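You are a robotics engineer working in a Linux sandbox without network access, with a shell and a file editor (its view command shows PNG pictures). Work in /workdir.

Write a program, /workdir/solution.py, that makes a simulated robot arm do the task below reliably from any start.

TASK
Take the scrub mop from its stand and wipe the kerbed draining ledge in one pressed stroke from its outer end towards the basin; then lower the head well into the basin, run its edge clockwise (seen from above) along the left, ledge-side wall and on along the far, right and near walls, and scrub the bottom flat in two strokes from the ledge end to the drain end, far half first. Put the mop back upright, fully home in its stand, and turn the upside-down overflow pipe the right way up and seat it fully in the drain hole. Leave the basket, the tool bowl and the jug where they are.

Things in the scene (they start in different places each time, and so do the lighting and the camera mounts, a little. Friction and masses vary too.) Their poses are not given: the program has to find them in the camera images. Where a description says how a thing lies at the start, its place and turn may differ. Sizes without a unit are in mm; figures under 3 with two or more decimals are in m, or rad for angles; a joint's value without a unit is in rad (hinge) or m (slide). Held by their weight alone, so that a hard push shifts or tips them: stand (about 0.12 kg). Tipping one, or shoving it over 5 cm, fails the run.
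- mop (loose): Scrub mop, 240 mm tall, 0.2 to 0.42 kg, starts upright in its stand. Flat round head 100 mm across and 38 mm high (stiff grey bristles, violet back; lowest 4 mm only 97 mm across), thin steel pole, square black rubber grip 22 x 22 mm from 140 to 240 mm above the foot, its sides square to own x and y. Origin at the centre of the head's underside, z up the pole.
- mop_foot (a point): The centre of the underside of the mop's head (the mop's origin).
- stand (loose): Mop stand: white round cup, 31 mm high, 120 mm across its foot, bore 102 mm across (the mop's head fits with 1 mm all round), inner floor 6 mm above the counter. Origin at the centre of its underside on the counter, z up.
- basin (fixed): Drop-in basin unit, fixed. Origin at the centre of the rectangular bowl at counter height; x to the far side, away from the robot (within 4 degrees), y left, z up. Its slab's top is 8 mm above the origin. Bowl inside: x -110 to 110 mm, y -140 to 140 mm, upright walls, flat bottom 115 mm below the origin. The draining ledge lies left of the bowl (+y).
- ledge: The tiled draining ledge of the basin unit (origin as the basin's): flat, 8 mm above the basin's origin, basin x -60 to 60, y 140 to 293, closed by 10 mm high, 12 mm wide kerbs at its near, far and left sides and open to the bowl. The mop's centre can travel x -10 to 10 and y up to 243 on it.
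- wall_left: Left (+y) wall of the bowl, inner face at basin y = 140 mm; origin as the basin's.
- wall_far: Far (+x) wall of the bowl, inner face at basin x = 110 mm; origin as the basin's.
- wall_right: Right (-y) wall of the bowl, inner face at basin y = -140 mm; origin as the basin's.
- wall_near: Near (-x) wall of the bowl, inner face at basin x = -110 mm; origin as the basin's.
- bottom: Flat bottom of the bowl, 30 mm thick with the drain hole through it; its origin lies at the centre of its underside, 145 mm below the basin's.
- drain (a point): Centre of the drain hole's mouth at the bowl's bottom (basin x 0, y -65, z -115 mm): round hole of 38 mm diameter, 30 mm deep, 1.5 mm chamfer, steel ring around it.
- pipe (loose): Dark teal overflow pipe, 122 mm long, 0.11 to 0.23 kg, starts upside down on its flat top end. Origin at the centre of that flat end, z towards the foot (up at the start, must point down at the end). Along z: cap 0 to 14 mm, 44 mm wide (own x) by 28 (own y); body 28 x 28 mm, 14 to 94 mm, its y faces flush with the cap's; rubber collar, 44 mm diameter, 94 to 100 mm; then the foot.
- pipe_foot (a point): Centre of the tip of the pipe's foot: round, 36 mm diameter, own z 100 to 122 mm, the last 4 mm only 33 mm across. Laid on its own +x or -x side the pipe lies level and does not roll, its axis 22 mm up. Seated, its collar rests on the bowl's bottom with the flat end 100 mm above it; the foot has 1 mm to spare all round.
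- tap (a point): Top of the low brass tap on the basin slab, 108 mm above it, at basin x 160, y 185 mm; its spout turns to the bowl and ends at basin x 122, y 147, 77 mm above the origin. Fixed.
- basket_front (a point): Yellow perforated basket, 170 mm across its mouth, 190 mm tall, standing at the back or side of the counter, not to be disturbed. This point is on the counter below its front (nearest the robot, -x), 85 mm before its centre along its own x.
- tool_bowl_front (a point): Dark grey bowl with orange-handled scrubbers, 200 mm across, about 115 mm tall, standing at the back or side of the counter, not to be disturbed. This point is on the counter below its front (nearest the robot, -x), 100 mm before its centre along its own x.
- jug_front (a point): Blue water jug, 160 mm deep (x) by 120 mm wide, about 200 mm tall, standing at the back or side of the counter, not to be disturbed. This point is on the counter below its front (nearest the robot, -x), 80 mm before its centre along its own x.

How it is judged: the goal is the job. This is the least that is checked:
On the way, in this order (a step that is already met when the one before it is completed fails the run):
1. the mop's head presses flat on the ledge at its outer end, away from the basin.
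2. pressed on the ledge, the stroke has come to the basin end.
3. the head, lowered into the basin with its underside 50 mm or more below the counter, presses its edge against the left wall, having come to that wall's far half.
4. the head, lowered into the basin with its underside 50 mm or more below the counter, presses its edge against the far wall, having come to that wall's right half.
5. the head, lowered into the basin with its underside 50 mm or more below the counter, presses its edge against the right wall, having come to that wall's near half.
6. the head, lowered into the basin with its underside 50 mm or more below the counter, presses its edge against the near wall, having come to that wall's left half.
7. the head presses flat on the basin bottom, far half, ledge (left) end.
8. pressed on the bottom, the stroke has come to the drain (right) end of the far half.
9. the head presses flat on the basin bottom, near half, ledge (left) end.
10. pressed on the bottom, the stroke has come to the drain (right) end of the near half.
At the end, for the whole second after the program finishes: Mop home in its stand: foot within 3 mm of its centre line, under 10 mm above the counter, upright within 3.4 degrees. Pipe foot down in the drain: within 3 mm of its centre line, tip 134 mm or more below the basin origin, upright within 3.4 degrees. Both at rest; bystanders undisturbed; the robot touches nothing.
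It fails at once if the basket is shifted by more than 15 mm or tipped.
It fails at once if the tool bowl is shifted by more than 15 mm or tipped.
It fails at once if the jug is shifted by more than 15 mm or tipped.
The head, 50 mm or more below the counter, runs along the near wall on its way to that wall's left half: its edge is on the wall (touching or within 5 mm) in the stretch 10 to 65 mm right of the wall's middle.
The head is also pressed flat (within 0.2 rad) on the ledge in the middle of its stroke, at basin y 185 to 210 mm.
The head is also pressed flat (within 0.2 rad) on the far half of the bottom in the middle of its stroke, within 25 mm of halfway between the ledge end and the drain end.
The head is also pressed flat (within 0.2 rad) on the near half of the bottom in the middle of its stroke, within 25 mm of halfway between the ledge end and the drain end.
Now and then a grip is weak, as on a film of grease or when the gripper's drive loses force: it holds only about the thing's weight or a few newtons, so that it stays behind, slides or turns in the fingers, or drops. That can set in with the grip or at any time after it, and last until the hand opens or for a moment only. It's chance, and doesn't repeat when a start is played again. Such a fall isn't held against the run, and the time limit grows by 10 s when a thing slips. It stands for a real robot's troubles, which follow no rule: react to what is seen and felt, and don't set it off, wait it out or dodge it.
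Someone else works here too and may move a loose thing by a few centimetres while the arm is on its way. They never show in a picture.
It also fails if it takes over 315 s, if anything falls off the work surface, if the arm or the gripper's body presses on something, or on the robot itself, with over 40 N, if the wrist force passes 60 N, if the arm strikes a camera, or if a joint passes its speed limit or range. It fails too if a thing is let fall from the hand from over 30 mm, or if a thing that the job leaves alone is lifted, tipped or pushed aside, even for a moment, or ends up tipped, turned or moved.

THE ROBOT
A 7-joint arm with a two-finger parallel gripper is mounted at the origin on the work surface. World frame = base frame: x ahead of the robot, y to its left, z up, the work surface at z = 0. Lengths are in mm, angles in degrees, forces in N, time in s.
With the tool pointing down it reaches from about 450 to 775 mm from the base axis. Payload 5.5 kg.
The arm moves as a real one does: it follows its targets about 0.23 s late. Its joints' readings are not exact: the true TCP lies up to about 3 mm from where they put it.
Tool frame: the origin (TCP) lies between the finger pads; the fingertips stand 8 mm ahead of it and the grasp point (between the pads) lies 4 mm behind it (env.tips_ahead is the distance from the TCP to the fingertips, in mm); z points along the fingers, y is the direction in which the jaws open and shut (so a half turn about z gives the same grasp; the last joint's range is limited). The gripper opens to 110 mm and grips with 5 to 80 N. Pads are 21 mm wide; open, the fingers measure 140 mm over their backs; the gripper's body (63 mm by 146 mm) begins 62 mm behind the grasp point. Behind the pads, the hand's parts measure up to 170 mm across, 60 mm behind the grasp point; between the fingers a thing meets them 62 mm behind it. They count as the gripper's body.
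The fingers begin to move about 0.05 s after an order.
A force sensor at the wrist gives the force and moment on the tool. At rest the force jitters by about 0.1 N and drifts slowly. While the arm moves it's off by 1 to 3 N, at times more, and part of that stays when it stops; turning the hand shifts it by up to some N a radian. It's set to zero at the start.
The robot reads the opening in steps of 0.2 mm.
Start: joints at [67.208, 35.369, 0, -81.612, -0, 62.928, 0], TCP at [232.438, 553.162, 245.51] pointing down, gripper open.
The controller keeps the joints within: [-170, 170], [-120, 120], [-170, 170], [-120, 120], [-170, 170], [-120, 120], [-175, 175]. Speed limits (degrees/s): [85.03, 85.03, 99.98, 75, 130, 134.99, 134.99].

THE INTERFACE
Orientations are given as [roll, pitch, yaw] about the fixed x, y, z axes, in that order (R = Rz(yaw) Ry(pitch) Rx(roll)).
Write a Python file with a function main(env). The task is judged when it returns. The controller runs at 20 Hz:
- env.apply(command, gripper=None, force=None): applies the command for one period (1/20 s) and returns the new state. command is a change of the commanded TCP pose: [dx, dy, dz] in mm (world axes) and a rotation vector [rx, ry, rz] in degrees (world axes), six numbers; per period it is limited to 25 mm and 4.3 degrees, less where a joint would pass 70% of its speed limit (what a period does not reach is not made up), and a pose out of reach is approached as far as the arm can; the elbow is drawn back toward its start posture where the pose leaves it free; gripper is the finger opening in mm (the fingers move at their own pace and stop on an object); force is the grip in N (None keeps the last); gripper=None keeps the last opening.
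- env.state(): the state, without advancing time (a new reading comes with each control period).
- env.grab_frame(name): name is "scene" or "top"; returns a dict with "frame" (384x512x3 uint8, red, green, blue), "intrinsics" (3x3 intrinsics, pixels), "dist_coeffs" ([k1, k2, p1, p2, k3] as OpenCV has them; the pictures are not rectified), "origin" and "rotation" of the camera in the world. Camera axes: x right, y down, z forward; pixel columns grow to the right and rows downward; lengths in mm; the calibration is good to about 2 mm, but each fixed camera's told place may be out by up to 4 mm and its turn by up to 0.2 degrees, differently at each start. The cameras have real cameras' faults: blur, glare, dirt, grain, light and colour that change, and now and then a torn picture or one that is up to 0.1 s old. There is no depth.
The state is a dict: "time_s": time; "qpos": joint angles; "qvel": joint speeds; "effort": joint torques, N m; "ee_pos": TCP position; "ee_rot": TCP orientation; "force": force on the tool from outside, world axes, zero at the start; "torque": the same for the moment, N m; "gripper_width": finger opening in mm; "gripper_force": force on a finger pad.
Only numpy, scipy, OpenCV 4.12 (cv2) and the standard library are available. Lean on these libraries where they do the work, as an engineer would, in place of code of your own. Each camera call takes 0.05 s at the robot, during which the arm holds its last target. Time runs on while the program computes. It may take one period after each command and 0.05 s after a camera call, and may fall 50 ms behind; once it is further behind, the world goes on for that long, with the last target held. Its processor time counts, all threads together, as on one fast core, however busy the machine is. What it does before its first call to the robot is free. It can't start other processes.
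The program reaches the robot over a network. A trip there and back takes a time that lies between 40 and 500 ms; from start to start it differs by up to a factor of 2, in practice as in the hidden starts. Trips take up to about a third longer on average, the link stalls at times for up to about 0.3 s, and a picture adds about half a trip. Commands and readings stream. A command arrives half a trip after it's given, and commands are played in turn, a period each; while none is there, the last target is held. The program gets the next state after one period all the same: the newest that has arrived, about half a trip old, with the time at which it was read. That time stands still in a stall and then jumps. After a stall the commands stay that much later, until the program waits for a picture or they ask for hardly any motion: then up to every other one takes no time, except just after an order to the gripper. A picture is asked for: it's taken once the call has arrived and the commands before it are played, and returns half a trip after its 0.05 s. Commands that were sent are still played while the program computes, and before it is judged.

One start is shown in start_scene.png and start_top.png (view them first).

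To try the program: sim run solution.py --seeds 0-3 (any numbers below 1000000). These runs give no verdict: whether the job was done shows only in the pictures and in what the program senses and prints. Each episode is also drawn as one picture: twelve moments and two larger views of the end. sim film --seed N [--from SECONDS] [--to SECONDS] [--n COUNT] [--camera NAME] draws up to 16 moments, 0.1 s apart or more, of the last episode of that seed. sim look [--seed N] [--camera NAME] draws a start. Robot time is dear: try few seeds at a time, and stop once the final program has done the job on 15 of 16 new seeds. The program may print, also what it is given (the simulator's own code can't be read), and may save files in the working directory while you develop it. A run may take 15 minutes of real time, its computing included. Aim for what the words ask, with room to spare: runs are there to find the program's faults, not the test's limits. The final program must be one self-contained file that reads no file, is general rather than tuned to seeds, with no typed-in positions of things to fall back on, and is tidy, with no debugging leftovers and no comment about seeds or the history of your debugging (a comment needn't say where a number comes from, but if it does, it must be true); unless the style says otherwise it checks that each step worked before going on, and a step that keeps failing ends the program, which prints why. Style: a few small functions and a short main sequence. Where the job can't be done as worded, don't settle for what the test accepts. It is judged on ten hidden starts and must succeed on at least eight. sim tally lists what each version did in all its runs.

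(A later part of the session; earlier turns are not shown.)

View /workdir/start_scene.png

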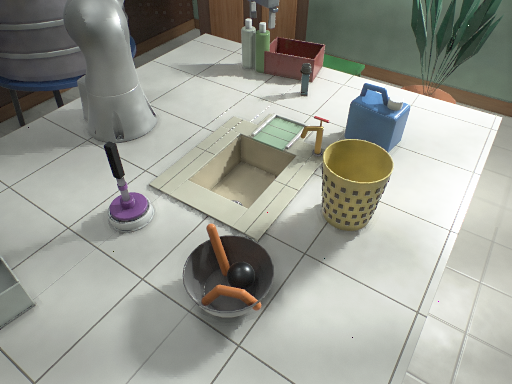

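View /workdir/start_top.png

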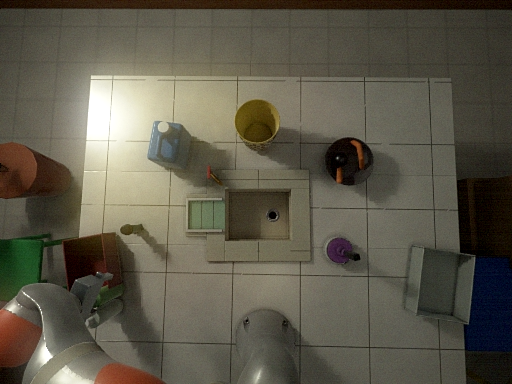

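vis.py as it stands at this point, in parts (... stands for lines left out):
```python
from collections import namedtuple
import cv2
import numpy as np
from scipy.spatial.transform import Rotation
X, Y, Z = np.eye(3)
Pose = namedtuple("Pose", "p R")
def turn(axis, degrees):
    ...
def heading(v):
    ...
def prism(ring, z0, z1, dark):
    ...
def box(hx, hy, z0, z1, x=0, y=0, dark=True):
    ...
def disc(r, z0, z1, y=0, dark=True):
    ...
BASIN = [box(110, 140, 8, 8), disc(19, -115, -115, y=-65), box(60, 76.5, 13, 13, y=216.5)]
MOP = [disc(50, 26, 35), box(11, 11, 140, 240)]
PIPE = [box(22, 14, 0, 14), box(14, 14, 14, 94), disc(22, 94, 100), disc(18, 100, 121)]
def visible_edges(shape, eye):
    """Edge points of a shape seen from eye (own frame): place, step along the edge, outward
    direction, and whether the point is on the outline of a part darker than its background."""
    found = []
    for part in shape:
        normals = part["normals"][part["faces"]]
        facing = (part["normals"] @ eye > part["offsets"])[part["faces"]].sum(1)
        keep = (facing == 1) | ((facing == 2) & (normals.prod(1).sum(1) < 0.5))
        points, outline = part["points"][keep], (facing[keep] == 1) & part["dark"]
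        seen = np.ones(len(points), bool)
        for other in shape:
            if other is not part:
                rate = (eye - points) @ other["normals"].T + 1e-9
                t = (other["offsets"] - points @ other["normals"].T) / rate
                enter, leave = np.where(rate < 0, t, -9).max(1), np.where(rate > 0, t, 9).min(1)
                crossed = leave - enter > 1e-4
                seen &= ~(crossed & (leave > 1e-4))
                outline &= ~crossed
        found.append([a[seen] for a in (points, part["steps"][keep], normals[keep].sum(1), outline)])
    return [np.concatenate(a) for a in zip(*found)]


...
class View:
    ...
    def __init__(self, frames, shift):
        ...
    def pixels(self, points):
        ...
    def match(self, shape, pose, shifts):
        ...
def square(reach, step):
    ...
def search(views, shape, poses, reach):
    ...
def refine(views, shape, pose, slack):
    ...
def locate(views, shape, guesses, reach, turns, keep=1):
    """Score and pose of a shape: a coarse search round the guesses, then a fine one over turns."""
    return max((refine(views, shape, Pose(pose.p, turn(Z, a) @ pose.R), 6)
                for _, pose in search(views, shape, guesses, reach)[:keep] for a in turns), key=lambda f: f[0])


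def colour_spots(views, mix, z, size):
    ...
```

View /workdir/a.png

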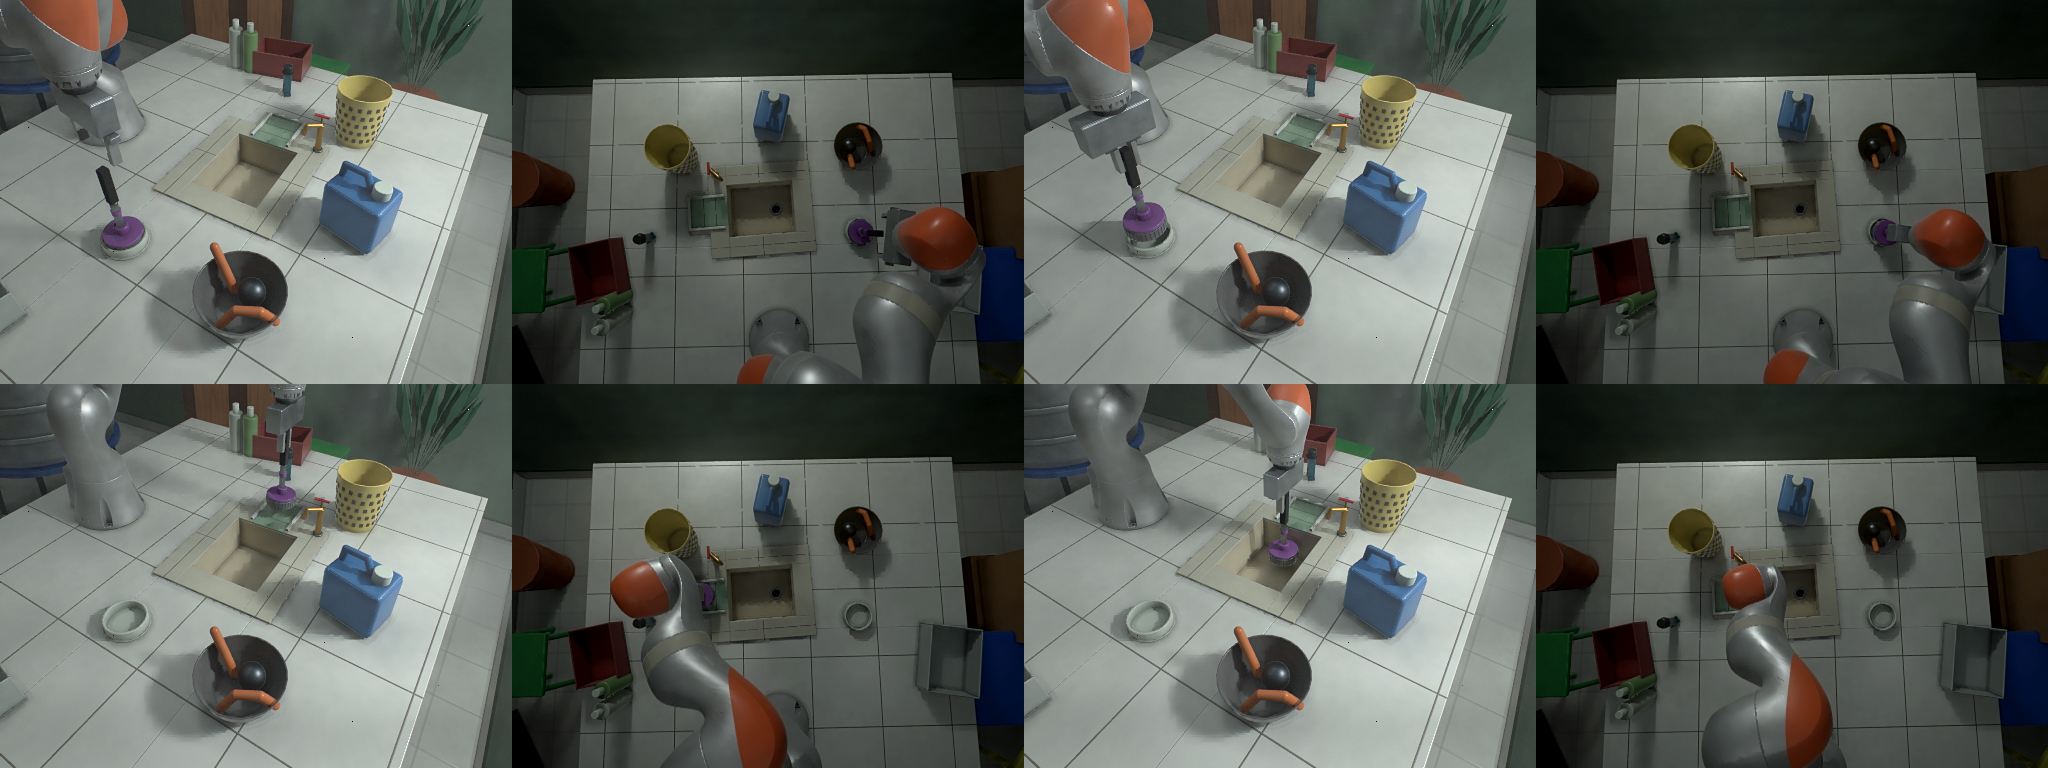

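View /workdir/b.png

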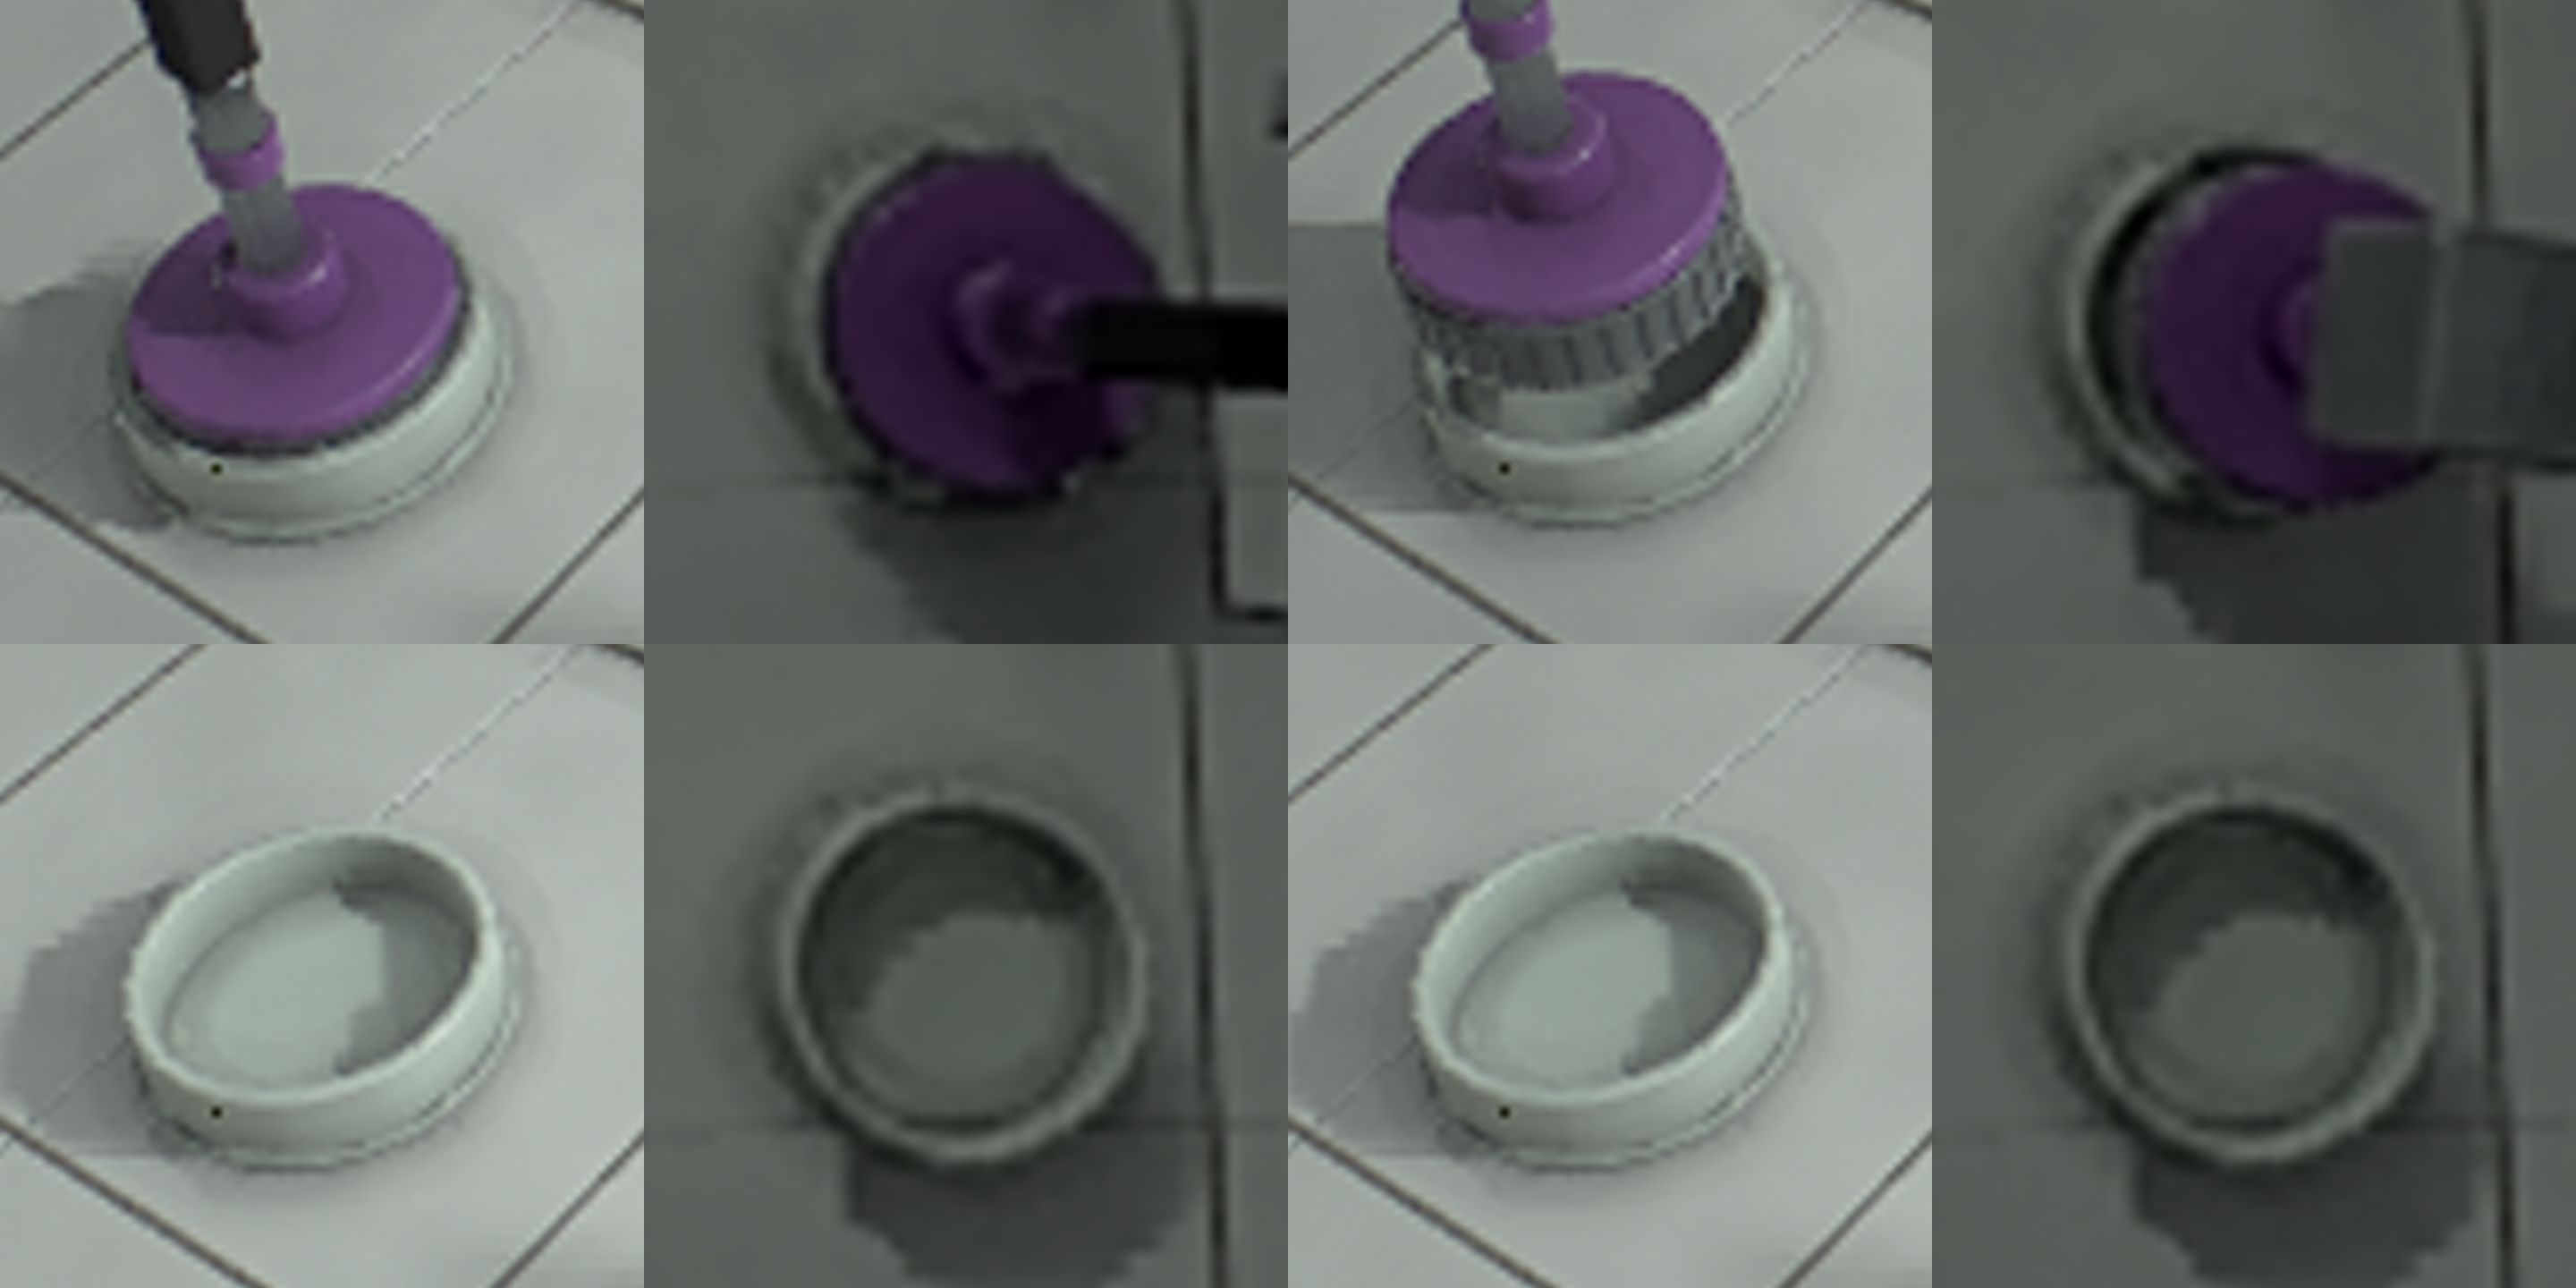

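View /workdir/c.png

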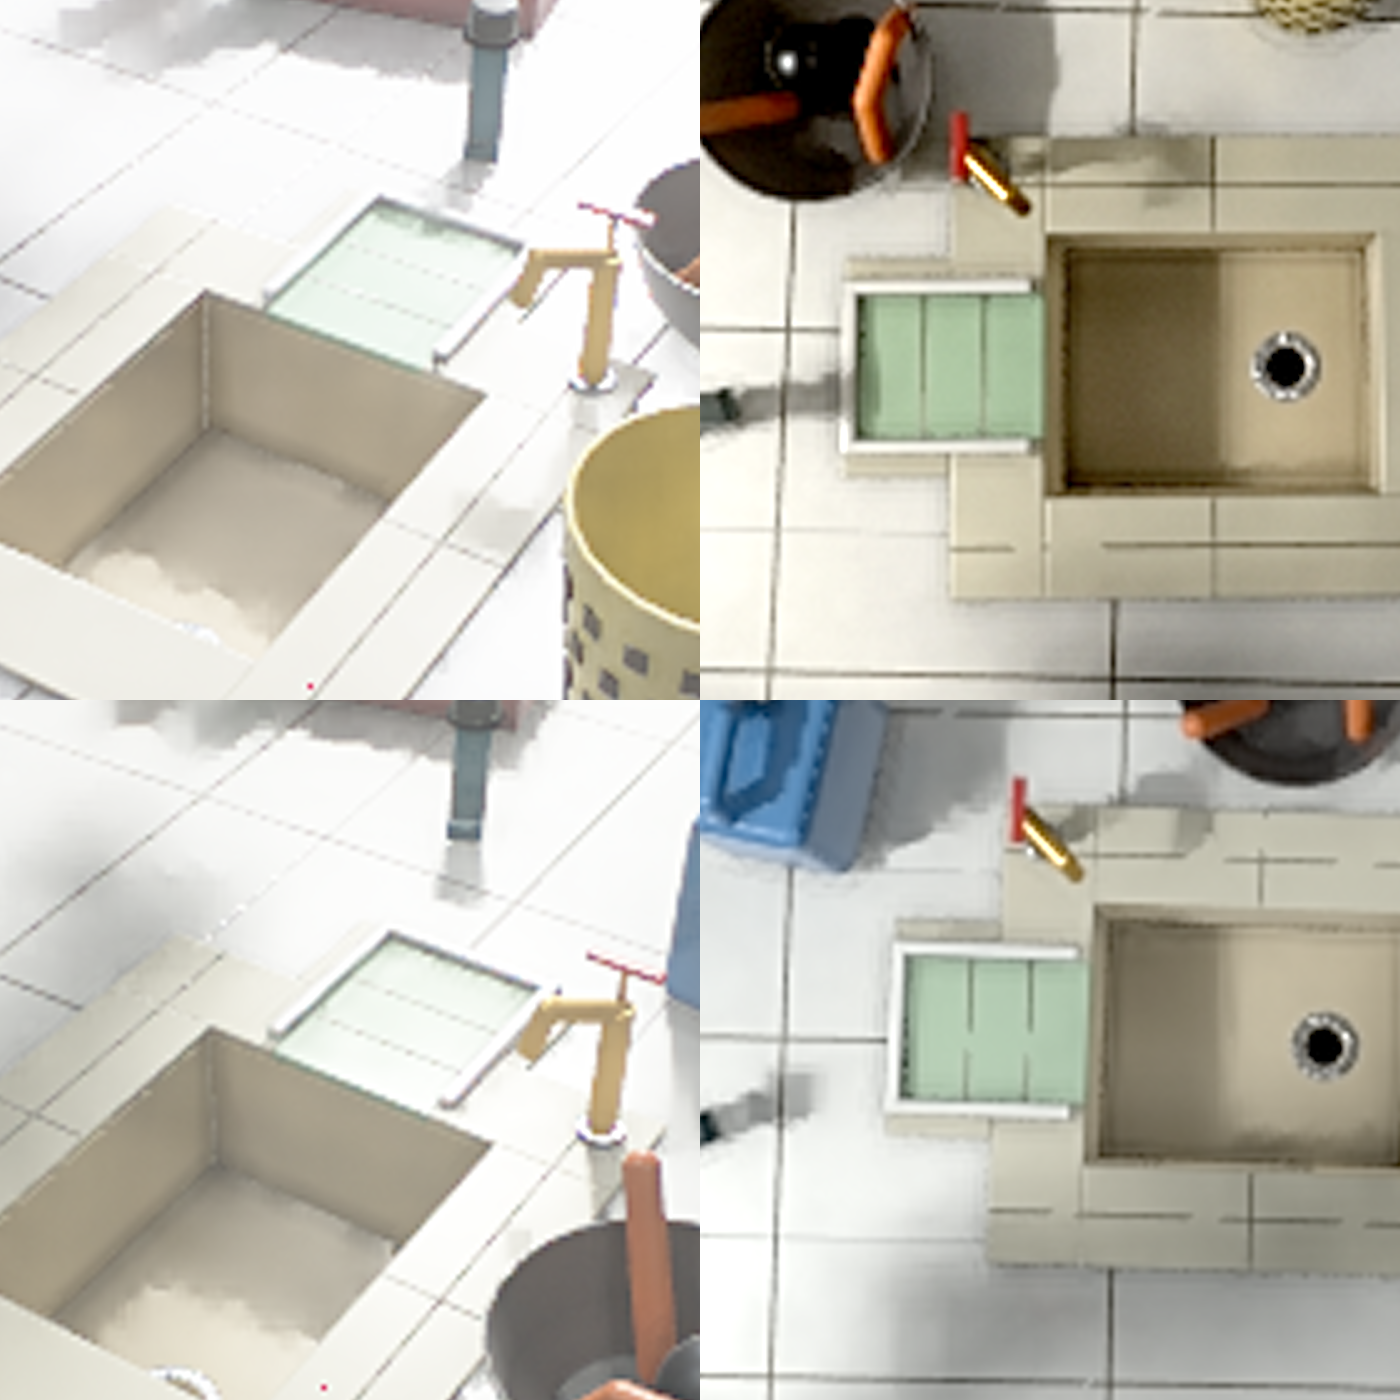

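```bash
cd /workdir; cat > solution.py <<'E'
"""Scrub the ledge and the basin with the mop, put the mop back, and seat the overflow pipe.

Things are found by fitting their edges to both cameras' pictures; contacts are made by feel.
Units: mm, degrees, N, s.
"""
from collections import namedtuple

import cv2
import numpy as np
from numpy.linalg import norm
from scipy.spatial.transform import Rotation

X, Y, Z = UPRIGHT = np.eye(3)
RATE = 20                  # control periods per second
SENSOR = 153               # the force sensor's distance behind the TCP
GAP = 10                   # the last stretch towards a surface is made by feel
TRAVEL_Z = 300             # TCP height at which the empty hand clears everything
CARRY_Z = 55               # height of the underside of a carried thing
LEDGE_Z, WALL_Z, BOTTOM_Z, STAND_Z = 8, -85, -115, 6
MOP_HOLD = 194             # grasp point above the mop's foot


class Trouble(Exception):
    """A step did not work."""


def require(condition, complaint):
    if not condition:
        raise Trouble(complaint)


# ---------------------------------------------------------------- geometry

class Pose(namedtuple("Pose", "p R")):
    def at(self, *point):
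        return self.p + self.R @ point

    def moved(self, shift):
        return Pose(self.p + shift, self.R)

    def inverse(self):
        return Pose(-self.p @ self.R, self.R.T)

    def __matmul__(self, other):
        return Pose(self.at(*other.p), self.R @ other.R)


def turn(axis, degrees):
    return Rotation.from_rotvec(axis * degrees, degrees=True).as_matrix()


def turn_between(start, goal):
    return Rotation.from_matrix(goal.R @ start.R.T).as_rotvec(degrees=True)


def heading(v):
    return np.degrees(np.arctan2(v[1], v[0]))


def nearest(angle, to, period):
    return to + (angle - to + period / 2) % period - period / 2


def square(reach, step):
    a = np.arange(-reach, reach + step / 2, step)
    return np.stack(np.meshgrid(a, a, [0.0], indexing="ij"), -1).reshape(-1, 3)


def ease(seconds):
    """Smooth progress from 0 to 1, a value for each control period."""
    return (1 - np.cos(np.linspace(0, np.pi, int(seconds * RATE) + 3)[1:])) / 2


def hand_at(point, yaw, lean=0):
    """TCP pose for a grasp point: jaws across the heading yaw, hand leaning to the right of it."""
    R = turn(Z, yaw) @ turn(X, lean) @ turn(Y, 180)
    return Pose(point + 4 * R[:, 2], R)


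def prism(ring, z0, z1):
    """Upright convex part: its face planes, and points on its edges with the faces that meet there."""
    n = len(ring)
    low, high = (np.c_[ring, np.full(n, z)] for z in (z0, z1))
    sides = np.cross(np.roll(low, -1, 0) - low, Z)
    sides /= norm(sides, axis=1, keepdims=True)
    samples = []
    for i in range(n):
        j = (i + 1) % n
        for a, b, faces in (low[i], low[j], (i, n)), (high[i], high[j], (i, n + 1)), (low[j], high[j], (i, j)):
            count = int(np.ceil(norm(b - a) / 5))
            samples += [(a + (b - a) * (k + 0.5) / count, (b - a) / count, faces) for k in range(count)]
    points, steps, faces = map(np.array, zip(*samples))
    return dict(normals=np.vstack([sides, -Z, Z]), offsets=np.r_[(sides * low).sum(1), -z0, z1],
                points=points, steps=steps, faces=faces)


def box(hx, hy, z0, z1, y=0.0):
    return prism(np.array([[hx, hy], [-hx, hy], [-hx, -hy], [hx, -hy]]) + [0, y], z0, z1)


def disc(r, z0, z1, y=0.0):
    a = np.linspace(0, 2 * np.pi, 28, endpoint=False)
    return prism(np.c_[r * np.cos(a), r * np.sin(a) + y], z0, z1)


# The parts of each thing that look darker than what surrounds them.
BASIN = [box(110, 140, 8, 8), disc(19, -115, -115, y=-65), box(60, 76.5, 13, 13, y=216.5)]
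MOP = [disc(50, 2, 31), box(11, 11, 140, 240)]
MOP_IN_STAND = [disc(50, 24, 31), MOP[1]]
STAND = [disc(52, 30, 30)]
PIPE = [box(22, 14, 0, 14), box(14, 14, 14, 94), disc(22, 94, 100), disc(18, 100, 121)]


def visible_edges(shape, eye):
    """Edge points of a shape seen from eye (own frame): place, step along the edge,
    outward direction, and whether the point lies on the outline."""
    found = []
    for part in shape:
        normals = part["normals"][part["faces"]]
        facing = (part["normals"] @ eye > part["offsets"])[part["faces"]].sum(1)
        keep = (facing == 1) | ((facing == 2) & (normals.prod(1).sum(1) < 0.5))
        points, outline = part["points"][keep], facing[keep] == 1
        seen = np.ones(len(points), bool)
        for other in shape:
            if other is not part:
                rate = (eye - points) @ other["normals"].T + 1e-9
                t = (other["offsets"] - points @ other["normals"].T) / rate
                enter, leave = np.where(rate < 0, t, -9).max(1), np.where(rate > 0, t, 9).min(1)
                crossed = leave - enter > 1e-4
                seen &= ~(crossed & (leave > 1e-4))
                outline &= ~crossed
        found.append([a[seen] for a in (points, part["steps"][keep], normals[keep].sum(1), outline)])
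    return [np.concatenate(a) for a in zip(*found)]


# ---------------------------------------------------------------- vision

class View:
    """The median of three pictures from one camera, whose told place is corrected by shift."""

    def __init__(self, env, name, shift):
        frames = [env.grab_frame(name) for _ in range(3)]
        self.K, self.eye = frames[0]["intrinsics"], frames[0]["origin"] + shift
        self.R = Rotation.from_euler("xyz", frames[0]["rotation"], degrees=True).as_matrix()
        image = np.median([f["frame"] for f in frames], axis=0).astype(np.float32)
        self.image = cv2.undistort(image, self.K, frames[0]["dist_coeffs"]) + 8
        grey = cv2.resize(self.image.mean(2), None, fx=2, fy=2, interpolation=cv2.INTER_CUBIC)
        grey = cv2.GaussianBlur(grey, (0, 0), 0.9)
        slope = np.dstack(np.gradient(grey)[::-1]) / cv2.blur(grey, (21, 21))[..., None]
        strongest = cv2.GaussianBlur(cv2.dilate(norm(slope, axis=2), np.ones((5, 5))), (0, 0), 1.5)
        self.slope = slope / (strongest + 0.03)[..., None]

    def pixels(self, points):
        h = (points - self.eye) @ (self.R @ self.K.T)
        return (h[..., :2] / h[..., 2:]).astype(np.float32)

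    def match(self, shape, pose, shifts):
        """How well (about 0 to 1) the picture's edges agree with the shape at pose, for each shift."""
        points, steps, outward, outline = visible_edges(shape, pose.inverse().at(*self.eye))
        points = points @ pose.R.T + pose.p
        at = self.pixels(points)
        across = (self.pixels(points + steps @ pose.R.T) - at)[:, ::-1] * np.float32([1, -1])
        across *= np.sign((across * (self.pixels(points + outward @ pose.R.T) - at)).sum(1))[:, None]
        g = cv2.remap(self.slope, 2 * self.pixels(points + shifts[:, None]) + 0.5, None, cv2.INTER_LINEAR)
        rise = g[..., 0] * across[:, 0] + g[..., 1] * across[:, 1]
        skew = abs(g[..., 0] * across[:, 1] - g[..., 1] * across[:, 0]) / 2
        agreement = np.where(outline, rise - skew, (abs(rise) - skew) / 2).sum(1)
        return agreement / (norm(across, axis=1) @ np.where(outline, 1, 0.2))

    def colour_spots(self, mix, z, size):
        """The three places in reach, at height z, where a patch of that size shows most of a colour."""
        points = square(800, 5).reshape(321, 321, 3)[200:] + z * Z
        colour = cv2.remap(np.log(self.image) @ np.float32(mix), self.pixels(points), None, cv2.INTER_LINEAR)
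        score = cv2.blur(colour, (size // 5,) * 2) - cv2.blur(colour, (size // 2,) * 2)
        peaks = (score == cv2.dilate(score, np.ones((21, 21)))) & (norm(points, axis=2) < 780)
        return points[peaks][np.argsort(-score[peaks])[:3]]


def refine(views, shape, pose, slack=6):
    """Score and pose from matching each picture on its own and crossing the lines of sight."""
    shifts = square(slack, slack / 6)
    scores, places, weights = [], [], []
    for view in views:
        score = view.match(shape, pose, shifts)
        ray = (pose.p - view.eye)[:2] / norm(pose.p - view.eye)
        scores.append(score.max())
        places.append(shifts[score.argmax(), :2])
        weights.append((np.eye(2) - np.outer(ray, ray)) * max(score.max(), 0.01) ** 2)
    shift = np.linalg.solve(sum(weights), sum(w @ p for w, p in zip(weights, places)))
    return np.mean(scores), pose.moved(np.r_[shift, 0])


def locate(views, shape, guesses, reach, turns):
    """Score and pose of a shape: a coarse search round the guesses, then a fine one over turns."""
    shifts, coarse = square(reach, 3), []
    for pose in guesses:
        score = sum(view.match(shape, pose, shifts) for view in views)
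        coarse.append((score.max(), pose.moved(shifts[score.argmax()])))
    fine = [refine(views, shape, Pose(pose.p, turn(Z, a) @ pose.R))
            for _, pose in sorted(coarse, key=lambda c: -c[0])[:5] for a in turns]
    return max(fine, key=lambda f: f[0])


def find_basin(views):
    guesses = [Pose(spot - [0, 216, LEDGE_Z], turn(Z, a))
               for view in views for spot in view.colour_spots([-1, 1.3, -0.3], LEDGE_Z, 110) for a in (-3, 0, 3)]
    score, basin = locate(views, BASIN, guesses, 30, np.arange(-2, 2.1, 0.25))
    require(score > 0.3, "the basin cannot be seen")
    return basin


def find_mop(views, shape, floors):
    guesses = [Pose(spot - 32 * Z, UPRIGHT)
               for view in views for z in floors for spot in view.colour_spots([1, -1.6, 0.6], z + 32, 80)]
    score, mop = locate(views, shape, guesses, 21, range(-45, 45, 3))
    require(score > 0.3, "no upright mop can be seen")
    return mop


def find_pipe(views):
    guesses = [Pose(p, turn(Z, heading(p) + 90)) for p in square(800, 100) if p[0] > 100 and 400 < norm(p) < 830]
    score, pipe = locate(views, PIPE, guesses, 51, range(-90, 90, 5))
    require(score > 0.35, "the pipe cannot be seen")
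    return pipe


def follow(views, shape, pose, turns):
    """The same pose if the thing is still seen there, or else its new pose nearby."""
    score, seen = locate(views, shape, [pose], 75, turns)
    require(score > 0.2, "it is no longer seen where it was")
    moved = norm(seen.p - pose.p) > 6 and score > refine(views, shape, pose)[0] + 0.05
    return seen if moved else pose


# ---------------------------------------------------------------- arm

class Arm:
    def __init__(self, env):
        self.env = env
        self.held = None           # pose in the tool frame of the thing in the hand
        self.zero = np.zeros(6)
        self.read(env.state())
        self.target = self.pose

    def read(self, state):
        self.time, self.width = state["time_s"], state["gripper_width"]
        self.pose = Pose(state["ee_pos"], Rotation.from_euler("xyz", state["ee_rot"], degrees=True).as_matrix())
        self.wrench = np.r_[state["force"], 1000 * state["torque"]] - self.zero
        self.force = self.wrench[:3]

    def step(self, target=None, **gripper):
        """One control period; returns the wrench."""
        last, self.target = self.target, target or self.target
        self.read(self.env.apply(np.r_[self.target.p - last.p, turn_between(last, self.target)], **gripper))
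        if self.held and self.width < 15:
            self.held = None
            raise Trouble("it slipped out of the hand")
        return self.wrench

    def feel(self, shift):
        """A small step, after which the arm holds still for as long as the link stalls."""
        before = self.time
        self.step(self.target.moved(shift))
        while self.time == before:
            self.step()

    def wait(self, seconds):
        """Hold still; returns the mean wrench."""
        return np.mean([self.step() for _ in range(int(seconds * RATE))], axis=0)

    def tare(self):
        self.zero = self.zero + self.wait(0.2)
        self.step()

    def settle(self):
        self.wait(0.25)
        for _ in range(2 * RATE):
            before = self.pose
            self.feel(0)
            self.feel(0)
            if norm(self.pose.p - before.p) < 0.3 and norm(turn_between(before, self.pose)) < 0.08:
                return

    def glide(self, goal, speed=200):
        """Send a smooth straight move, bent to keep clear of the base; back off from an obstacle."""
        start, spin, distance = self.target, turn_between(self.target, goal), norm(goal.p - self.target.p)
        closest = min(440, norm(start.p[:2]), norm(goal.p[:2]))
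        limit, path = max(18, norm(self.force) + 8), [start]
        for s in ease(max(distance / speed, np.sqrt(distance / 150), norm(spin / [35, 35, 50]))):
            p = start.p + s * (goal.p - start.p)
            p[:2] *= max(1, closest / norm(p[:2]))
            path.append(Pose(p, turn(spin, s) @ start.R))
            self.step(path[-1])
            if norm(self.force) > limit:
                for pose in path[-20::4][::-1]:
                    self.step(pose)
                raise Trouble("the arm met an obstacle")

    def move(self, goal, speed=200):
        """Glide to goal, come to rest, and make up what the controller left out."""
        for _ in range(3):
            self.glide(goal, speed)
            self.settle()
            if norm(goal.p - self.pose.p) < 1 and norm(turn_between(self.pose, goal)) < 0.3:
                return
            self.target = self.pose
        raise Trouble("the arm cannot reach its goal")

    def rise(self, z):
        self.glide(self.target.moved(max(0, z - self.target.p[2]) * Z))

    @property
    def thing(self):
        """Pose of the thing in the hand."""
        return self.pose @ self.held

    def carry(self, pose, speed=150):
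        self.move(pose @ self.held.inverse(), speed)

    def squeeze(self, size, force):
        """Close on something of that size, the last part slowly so as not to knock it."""
        for opening in range(size + 24, size - 4, -2):
            self.step(gripper=opening, force=force)
        self.step(gripper=0)
        self.wait(0.5)
        require(size - 3 < self.width < 1.2 * size, f"the fingers closed to {self.width:.0f} mm, not {size}")

    def open(self, opening=70):
        self.held = None
        self.step(gripper=opening)
        for _ in range(2 * RATE):
            if abs(self.width - opening) < 3:
                return
            self.step()
        raise Trouble("the hand does not open")

    def touch(self, direction, reach, force=3):
        """Creep along direction until something pushes back."""
        start = self.pose.p
        while -self.force @ direction < force:
            require((self.target.p - start) @ direction < reach, "no surface was felt")
            self.feel(direction * 0.25 * ((self.target.p - self.pose.p) @ direction < 2))
        self.feel(direction * ((self.pose.p - self.target.p) @ direction + 0.3))

    def stroke(self, normal, end, force, stiffness):
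        """Press the held thing along normal and slide it until level with end.
        Returns its mean place along normal."""
        def press(shift):
            self.feel(shift + normal * 0.06 * (force + self.force @ normal) / stiffness)
            return -self.force @ normal, self.thing.p @ normal

        self.touch(normal, 2 * GAP + force / stiffness, min(3, force / 2))
        surface = self.thing.p @ normal
        require(any(press(0)[0] > 0.7 * force for _ in range(2 * RATE)), "the pressure does not build up")
        way = end - (self.target @ self.held).p
        way -= normal * (way @ normal)
        places, slack = [], 0
        for share in np.diff(ease(norm(way) / 32), prepend=0):
            pressure, place = press(share * way)
            places.append(place)
            slack += pressure < 0.25 * force
            require(slack < 10 and place - surface < 2 + force / stiffness, "the mop gave way in the hand")
        for _ in range(RATE // 2):
            press(0)
        return np.mean(places)

    def push_home(self, floor):
        """Press down gently, yielding sideways, until the TCP goes no deeper or is at height floor."""
        heights = []
        while self.pose.p[2] > floor and (len(heights) < 16 or heights[-16] - heights[-1] > 0.3):
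            sideways = 0.012 * (self.force[:2] - np.clip(self.force[:2], -0.7, 0.7))
            free = self.force[2] < 2.5 and self.pose.p[2] - self.target.p[2] < 1.5
            self.feel(np.r_[sideways, -0.2 if free else 0.005 * (self.force[2] - 9)])
            heights.append(self.pose.p[2])

    def insert(self, home, tip, depth):
        """Lower the held thing, whose end is at its own z = tip, into a hole of that depth until it
        is at home. When it lands on the rim, the moment tells on which side."""
        for _ in range(6):
            self.tare()
            start = self.pose.p[2]
            self.push_home(start + home.p[2] - self.thing.p[2] - GAP)
            wrench = self.wait(0.3)
            require(wrench[2] > 2.5, "the hole's floor was not felt")
            if self.thing.p[2] < home.p[2] + 8:
                return
            lever = self.thing.at(0, 0, tip) - self.pose.at(0, 0, -SENSOR)
            rim = np.cross(Z, wrench[3:] - np.cross(lever, wrench[:3]))
            self.glide(self.target.moved(min(7, start - self.pose.p[2]) * Z))
            self.move(self.target.moved(-3 * rim / norm(rim)))
        raise Trouble("it does not go into its hole")


# ---------------------------------------------------------------- the job

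class Job:
    """The arm, the cameras' corrections and the last known pose of each thing."""

    def __init__(self, env):
        self.env, self.arm = env, Arm(env)
        self.shifts = {"scene": np.zeros(3), "top": np.zeros(3)}
        self.basin = self.mop = self.stand = self.pipe = None

    def look(self):
        return [View(self.env, name, shift) for name, shift in self.shifts.items()]

    def in_basin(self, x, y, z):
        return Pose(self.basin.at(x, y, z), self.basin.R)


def survey(job):
    """Find the things, making the two cameras agree on the basin."""
    views = job.look()
    job.basin = find_basin(views)
    for name, view in zip(job.shifts, views):
        shift = job.basin.p - refine([view], BASIN, job.basin, 8)[1].p
        job.shifts[name] += shift
        view.eye += shift
    job.mop, job.pipe = find_mop(views, MOP_IN_STAND, [STAND_Z]), find_pipe(views)


def reach_for(job, shape, pose, grasp, back, turns):
    """Put the open hand at grasp(pose), looking from just short of it whether the thing has moved.
    Returns the thing's pose."""
    job.arm.open(80)
    for _ in range(4):
        hand = grasp(pose)
        job.arm.move(hand.moved(-back * hand.R[:, 2]))
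        expected, pose = pose, follow(job.look(), shape, pose, turns)
        if pose is expected:
            job.arm.tare()
            job.arm.move(hand, 60)
            return pose
    raise Trouble("it keeps moving")


def has_slipped(job, shape):
    """Look whether the held thing has slid or swung between the pads, and note how it is held now."""
    arm, views, scores = job.arm, job.look(), {}
    slides, slack = np.arange(-60, 61, 4), square(4, 2)
    for swing in range(-45, 46, 3):
        held = Pose(np.zeros(3), turn(Y, swing)) @ arm.held
        pose = arm.pose @ held
        shifts = (slides[:, None, None] * pose.R[:, 2] + slack).reshape(-1, 3)
        score = np.mean([v.match(shape, pose, shifts).reshape(len(slides), -1).max(1) for v in views], axis=0)
        scores.update({(swing, s): (q, held.moved(s * held.R[:, 2])) for s, q in zip(slides, score)})
    score, held = max(scores.values(), key=lambda s: s[0])
    slipped = score > scores[0, 0][0] + 0.08
    if slipped:
        arm.held = held
    return slipped


def let_go(arm, back):
    """Release the thing and draw the hand back; returns the thing's pose."""
    pose = arm.thing
    arm.open()
    arm.move(arm.target.moved(-back * arm.target.R[:, 2]))
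    return pose


def set_down(job, shape, pose):
    """Lower the held thing by feel onto a flat surface, to rest at pose, and let go."""
    has_slipped(job, shape)
    job.arm.carry(pose.moved(GAP * Z), 60)
    job.arm.tare()
    job.arm.touch(-Z, 3 * GAP, 2)
    let_go(job.arm, 80)


def lift_mop(job):
    job.arm.move(job.arm.target.moved((CARRY_Z - job.arm.thing.p[2]) * Z), 100)
    require(not has_slipped(job, MOP), "the mop slipped in the hand")


def take_mop(job):
    """Grip the mop across both pairs of sides in turn, which centres it under the hand."""
    def grasp(mop):
        return hand_at(mop.at(0, 0, MOP_HOLD), nearest(heading(mop.R[:, 0]), -70, 90))

    arm = job.arm
    in_stand = job.stand is None or norm(job.mop.p - job.stand.p) < 20
    mop = reach_for(job, MOP_IN_STAND if in_stand else MOP, job.mop, grasp, 85, range(-45, 45, 3))
    if in_stand:
        job.stand = Pose(mop.p * [1, 1, 0], UPRIGHT)
    arm.squeeze(22, 40)
    arm.open()
    arm.move(Pose(arm.target.p, turn(Z, 90) @ arm.target.R))
    arm.squeeze(22, 80)
    arm.held = hand_at(MOP_HOLD * Z, 0).inverse()
    lift_mop(job)


def bring_mop(job, x, y, z):
    """Carry the mop over a place in the basin's frame, check the grip and lower it to z."""
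    job.arm.carry(job.in_basin(x, y, max(job.arm.thing.p[2], z)))
    require(not has_slipped(job, MOP), "the mop slipped in the hand")
    job.arm.carry(job.in_basin(x, y, z), 60)
    job.arm.tare()


def wipe_ledge(job):
    bring_mop(job, 0, 236, LEDGE_Z + GAP + 2)
    job.arm.stroke(-Z, job.basin.at(0, 145, 0), force=10, stiffness=15)
    job.arm.move(job.arm.target.moved(20 * Z))


def scrub_walls(job):
    """Clockwise round the bowl; where the walls are felt corrects the basin's place."""
    bring_mop(job, -50, 80, WALL_Z)
    far, left = job.basin.R.T[:2]
    walls = [(left, (58, 90)), (far, (60, -88)), (-left, (-58, -90)), (-far, (-60, 88))]
    centre = sum(normal * job.arm.stroke(normal, job.basin.at(*corner, 0), force=4.5, stiffness=1.3) / 2
                 for normal, corner in walls)
    error = centre - job.basin.p
    require(norm(error) < GAP, "the walls were not felt where they were seen")
    job.basin = job.basin.moved(error)
    for shift in job.shifts.values():
        shift += error
    job.arm.carry(job.in_basin(-50, 80, WALL_Z))


def scrub_bottom(job):
    for x in 53, -53:
        bring_mop(job, x, 84, BOTTOM_Z + GAP)
        job.arm.stroke(-Z, job.basin.at(x, -85, 0), force=10, stiffness=15)
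        job.arm.move(job.arm.target.moved(15 * Z))


def stand_mop(job):
    """Put the held mop into its stand, having looked for the stand from beside it."""
    arm = job.arm
    arm.carry(Pose(job.stand.at(0, 120, CARRY_Z), UPRIGHT))
    job.stand = follow(job.look(), STAND, job.stand, [0])
    has_slipped(job, MOP)
    home = job.stand.moved(STAND_Z * Z)
    arm.carry(job.stand.moved(CARRY_Z * Z))
    arm.carry(home.moved((25 + GAP) * Z))
    arm.insert(home, 0, 25)
    job.stand = Pose(let_go(arm, 100).p * [1, 1, 0], UPRIGHT)


def return_mop(job):
    job.arm.carry(job.in_basin(0, -40, job.arm.thing.p[2]))
    lift_mop(job)
    stand_mop(job)
    score, _ = locate(job.look(), MOP_IN_STAND, [job.stand.moved(STAND_Z * Z)], 6, [0])
    require(score > 0.3, "the mop is not seen in its stand")


def step_aside(job):
    """Take the open hand to where it hides neither the basin nor the pipe's side of the counter."""
    job.arm.open()
    job.arm.rise(TRAVEL_Z)
    job.arm.move(hand_at(job.basin.at(-100, -420, TRAVEL_Z + 30), 0))


def regrip_mop(job):
    """Set the mop down on the nearest safe place if it is still held, find it and take it afresh."""
    arm = job.arm
    if arm.held:
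        arm.move(arm.target.moved(5 * Z))
        y = job.basin.inverse().at(*arm.pose.p)[1]
        if norm((arm.thing.p - job.stand.p)[:2]) < 5 and arm.thing.p[2] < 28:
            set_down(job, MOP, Pose(job.stand.at(0, 0, STAND_Z), arm.thing.R))
        elif y < -140:
            arm.rise(arm.pose.p[2] + CARRY_Z - arm.thing.p[2])
            stand_mop(job)
        else:
            y, z = (200, LEDGE_Z) if y > 120 else (40, BOTTOM_Z)
            arm.move(Pose(job.basin.at(0, y, arm.target.p[2]), arm.target.R), 60)
            set_down(job, MOP, job.in_basin(0, y, z))
    step_aside(job)
    job.mop = find_mop(job.look(), MOP_IN_STAND, [STAND_Z, BOTTOM_Z])
    take_mop(job)


def turning_place(job):
    """Free counter beside the ledge, and the yaw at which the hand can lean both ways there."""
    place = job.basin.at(-140, 370, 0)
    return place, heading(place) - 20


def lying(middle, yaw):
    """The pipe on its side on the surface at middle, its foot to the left of the heading yaw."""
    R = turn(Z, yaw + 90) @ turn(Y, 90)
    return Pose(middle + 22 * Z - 58 * R[:, 2], R)


def take_pipe(job, grasp, size, turns):
    job.pipe = reach_for(job, PIPE, job.pipe, grasp, 65, turns)
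    job.arm.squeeze(size, 30)
    job.arm.held = job.arm.target.inverse() @ job.pipe


def shift_pipe(job):
    """Move the upside-down pipe by its foot, just above the counter, to the turning place."""
    def grasp(pipe):
        return hand_at(pipe.at(0, 0, 116), nearest(heading(pipe.R[:, 1]), yaw, 180))

    arm, (place, yaw) = job.arm, turning_place(job)
    arm.glide(grasp(job.pipe).moved((TRAVEL_Z - 112) * Z), 250)
    take_pipe(job, grasp, 36, range(-90, 90, 5))
    goal = hand_at(place + 116 * Z, yaw) @ arm.held
    arm.glide(arm.target.moved(GAP * Z))
    arm.carry(goal.moved(GAP * Z), 80)
    set_down(job, PIPE, goal)
    job.pipe = Pose(place, turn(Z, yaw + 90))


def lay_pipe(job):
    """First quarter turn: from upside down onto its side."""
    def grasp(pipe):
        return hand_at(pipe.at(-2, 0, 58), heading(pipe.R[:, 0]) - 90, 55)

    arm, goal = job.arm, lying(*turning_place(job))
    take_pipe(job, grasp, 28, range(-45, 46, 5))
    arm.glide(arm.target.moved(20 * Z))
    arm.carry(goal.moved(45 * Z))
    set_down(job, PIPE, goal)
    job.pipe = goal


def seat_pipe(job):
    """Second quarter turn, gripped from the cap's side, and down into the drain."""
    def grasp(pipe):
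        return hand_at(pipe.at(0, 0, 50) + 2 * Z, heading(pipe.R[:, 2]) - 90, 45)

    arm = job.arm
    take_pipe(job, grasp, 28, range(-30, 31, 3))
    yaw = heading(job.pipe.R[:, 2]) - 90
    foot_down = Rotation.align_vectors(-Z, job.pipe.R[:, 2])[0].as_matrix() @ job.pipe.R
    home = Pose(job.basin.at(0, -65, BOTTOM_Z + 100), job.basin.R @ turn(Z, -yaw) @ foot_down)
    arm.glide(arm.target.moved(60 * Z))
    arm.carry(Pose(arm.target.p * [1, 1, 0] + (CARRY_Z + 122) * Z, foot_down))
    arm.carry(home.moved((CARRY_Z + 122 - home.p[2]) * Z))
    has_slipped(job, PIPE)
    arm.carry(home.moved((22 + GAP) * Z), 60)
    arm.insert(home, 122, 22)
    let_go(arm, 100)
    step_aside(job)
    require(refine(job.look(), PIPE, home)[0] > 0.2, "the pipe is not seen in the drain")


def fit_pipe(job):
    shift_pipe(job)
    lay_pipe(job)
    seat_pipe(job)


def attempt(job, step, recover):
    """Try a step up to four times, recovering in between; returns whether it worked."""
    for tried in range(4):
        try:
            if tried and recover:
                recover(job)
            step(job)
            return True
        except Trouble as trouble:
            print(f"{job.arm.time:.0f} s, {step.__name__}: {trouble}")
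            if step is fit_pipe: return False
    return False


def hold_mop(job):
    if not job.arm.held:
        job.arm.rise(TRAVEL_Z)
        take_mop(job)


def main(env):
    job = Job(env)
    mopping = hold_mop, wipe_ledge, scrub_walls, scrub_bottom, return_mop
    for step, recover in [(survey, None), *((s, regrip_mop) for s in mopping), (fit_pipe, None)]:
        if not attempt(job, step, recover):
            print(f"Stopped: {step.__name__} keeps failing.")
            return
    print("Done.")
E
cat > harness.py <<'E'

# ---- development harness
import pickle, functools, traceback
np.set_printoptions(precision=1,suppress=True,linewidth=220)
class Spy:
    def __init__(s,env): s.env=env; s.log=[]; s.pics=[]; s.tag=''; s.t=0; s.t0={}; s.f=None; s.g=None
    def state(s): return s.env.state()
    def grab_frame(s,n):
        f=s.env.grab_frame(n); s.pics.append((s.t,n,f)); return f
    def apply(s,c,**k):
        k=inject(s,k)
        st=s.env.apply(c,**k); s.t=st['time_s']; s.log.append((s.tag,c,k,st)); return st
def inject(s,k): return k
def wrap(owner,name,after):
    f=owner[name] if isinstance(owner,dict) else getattr(owner,name)
    @functools.wraps(f)
    def g(*a,**k):
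        old=SPY.tag; SPY.tag=old+'/'+name; i=len(SPY.log); SPY.t0.setdefault(name,SPY.t)
        try:
            r=f(*a,**k); t=after(a,r,[l[3] for l in SPY.log[i:]])
            if t is not None: OUT.append('%.1f %s %s'%(SPY.t,name,t))
            return r
        finally: SPY.tag=old
    owner.__setitem__(name,g) if isinstance(owner,dict) else setattr(owner,name,g)
OUT=[]; G=globals(); _print=print
def print(t): OUT.append('!! '+t); _print(t)
def nm(sh): return [k for k in ('BASIN','MOP','MOP_IN_STAND','STAND','PIPE') if G.get(k) is sh]
wrap(G,'locate',lambda a,r,L:'%s %.2f %s %s yaw %.1f'%(nm(a[1]),r[0],[round(float(refine([v],a[1],r[1])[0]),2) for v in a[0]],r[1].p,heading(r[1].R[:,1])-90)+(' d %s'%(r[1].p-a[2][0].p) if len(a[2])==1 else ' axis %s'%r[1].R[:,2]))
wrap(G,'has_slipped',lambda a,r,L:'%s %s %s'%(r,[round(float(refine([v],a[1],a[0].arm.thing,4)[0]),2) for v in VIEWS],a[0].arm.thing.p))
def _v(a,r,L): G['VIEWS']=r
wrap(Job,'look',_v)
wrap(Arm,'squeeze',lambda a,r,L:'w %.1f F %s peak %.1f'%(a[0].width,a[0].force,max(norm(l['force']) for l in L)))
def _st(a,r,L):
    f=np.array([-(l['force']-a[0].zero[:3])@a[1] for l in L]); p=np.array([l['ee_pos'] for l in L]); d=p-p[0]; d-=np.outer(d@a[1],a[1]); m=norm(d,axis=1)>2
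    return 'F min %.1f mean %.1f max %.1f peak %.1f place %.1f len %.0f'%(f[m].min(),f[m].mean(),f[m].max(),f.max(),r,norm(d[-1]))
wrap(Arm,'stroke',_st)
wrap(Arm,'push_home',lambda a,r,L:'thing %s moved %s W %s peak %.1f'%(a[0].thing.p,L[-1]['ee_pos']-L[0]['ee_pos'],a[0].wrench,max(norm(l['force']) for l in L)))
for n in 'survey take_mop wipe_ledge scrub_walls scrub_bottom return_mop regrip_mop shift_pipe lay_pipe seat_pipe set_down fetch_pipe recover_pipe'.split():
    if n in G: wrap(G,n,lambda a,r,L,n=n:('basin %s '%a[0].basin.p if n=='scrub_walls' else '')+('qmax %s'%np.abs([l['qpos'] for l in L]).max(0).round() if L else ''))
_main=main
def main(env):
    G['SPY']=Spy(env)
    try: _main(SPY)
    finally:
        k='d/r_%d'%(abs(SPY.pics[0][2]['origin'][0])*1000); _print(k)
        pickle.dump((SPY.log,SPY.pics),open(k+'.pkl','wb')); open(k+'.txt','w').write('\n'.join(OUT)+'\n')
E
cat > go.sh <<'E'
#!/bin/bash
cat solution.py harness.py $2 > dev.py
sim run dev.py --seeds $1 > o.txt; grep -v -e '^    d/r_' -e 'printed:' o.txt
python3 - <<'P'
import re,os
for s,f in re.findall(r'seed (\d+): .*?(d/r_\d+)',open('o.txt').read(),re.S):
    for e in ('.pkl','.txt'): os.rename(f+e,f'd/run{s}{e}')
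P
E
chmod +x go.sh; time ./go.sh 1; cat d/run1.txt
```

```text
seed 1: stopped at 196.96 s: the program stopped with an error, or used up its computing time (196.96 s, 10.28 s of it while the program computed)
  peaks (forces smoothed over 0.04 s; joint_speed as a share of its limit): {'wrist_N': 30.48, 'joint_speed': 0.53}
    Traceback (most recent call last):
      File "/workdir/dev.py", line 724, in main
        pickle.dump((SPY.log,SPY.pics),open(k+'.pkl','wb')); open(k+'.txt','w').write('\n'.join(OUT)+'\n')
        ~~~~~~~~~~~^^^^^^^^^^^^^^^^^^^^^^^^^^^^^^^^^^^^^^^^
    OSError: [Errno 27] File too large
    21 s, hold_mop: the mop slipped in the hand
    57 s, hold_mop: the mop slipped in the hand
    128 s, scrub_walls: the mop gave way in the hand
    181 s, scrub_walls: no surface was felt
    194 s, scrub_walls: no upright mop can be seen
    196 s, scrub_walls: no upright mop can be seen
    Stopped: scrub_walls keeps failing.
seed 1 drawn, picture: /workdir/pics/film_24_1.png
1 run
Traceback (most recent call last):
  File "<stdin>", line 3, in <module>
FileNotFoundError: [Errno 2] No such file or directory: 'd/r_1033626.txt' -> 'd/run1.txt'

real	1m45.624s
user	0m0.052s
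sys	0m0.007s
cat: d/run1.txt: No such file or directory
```

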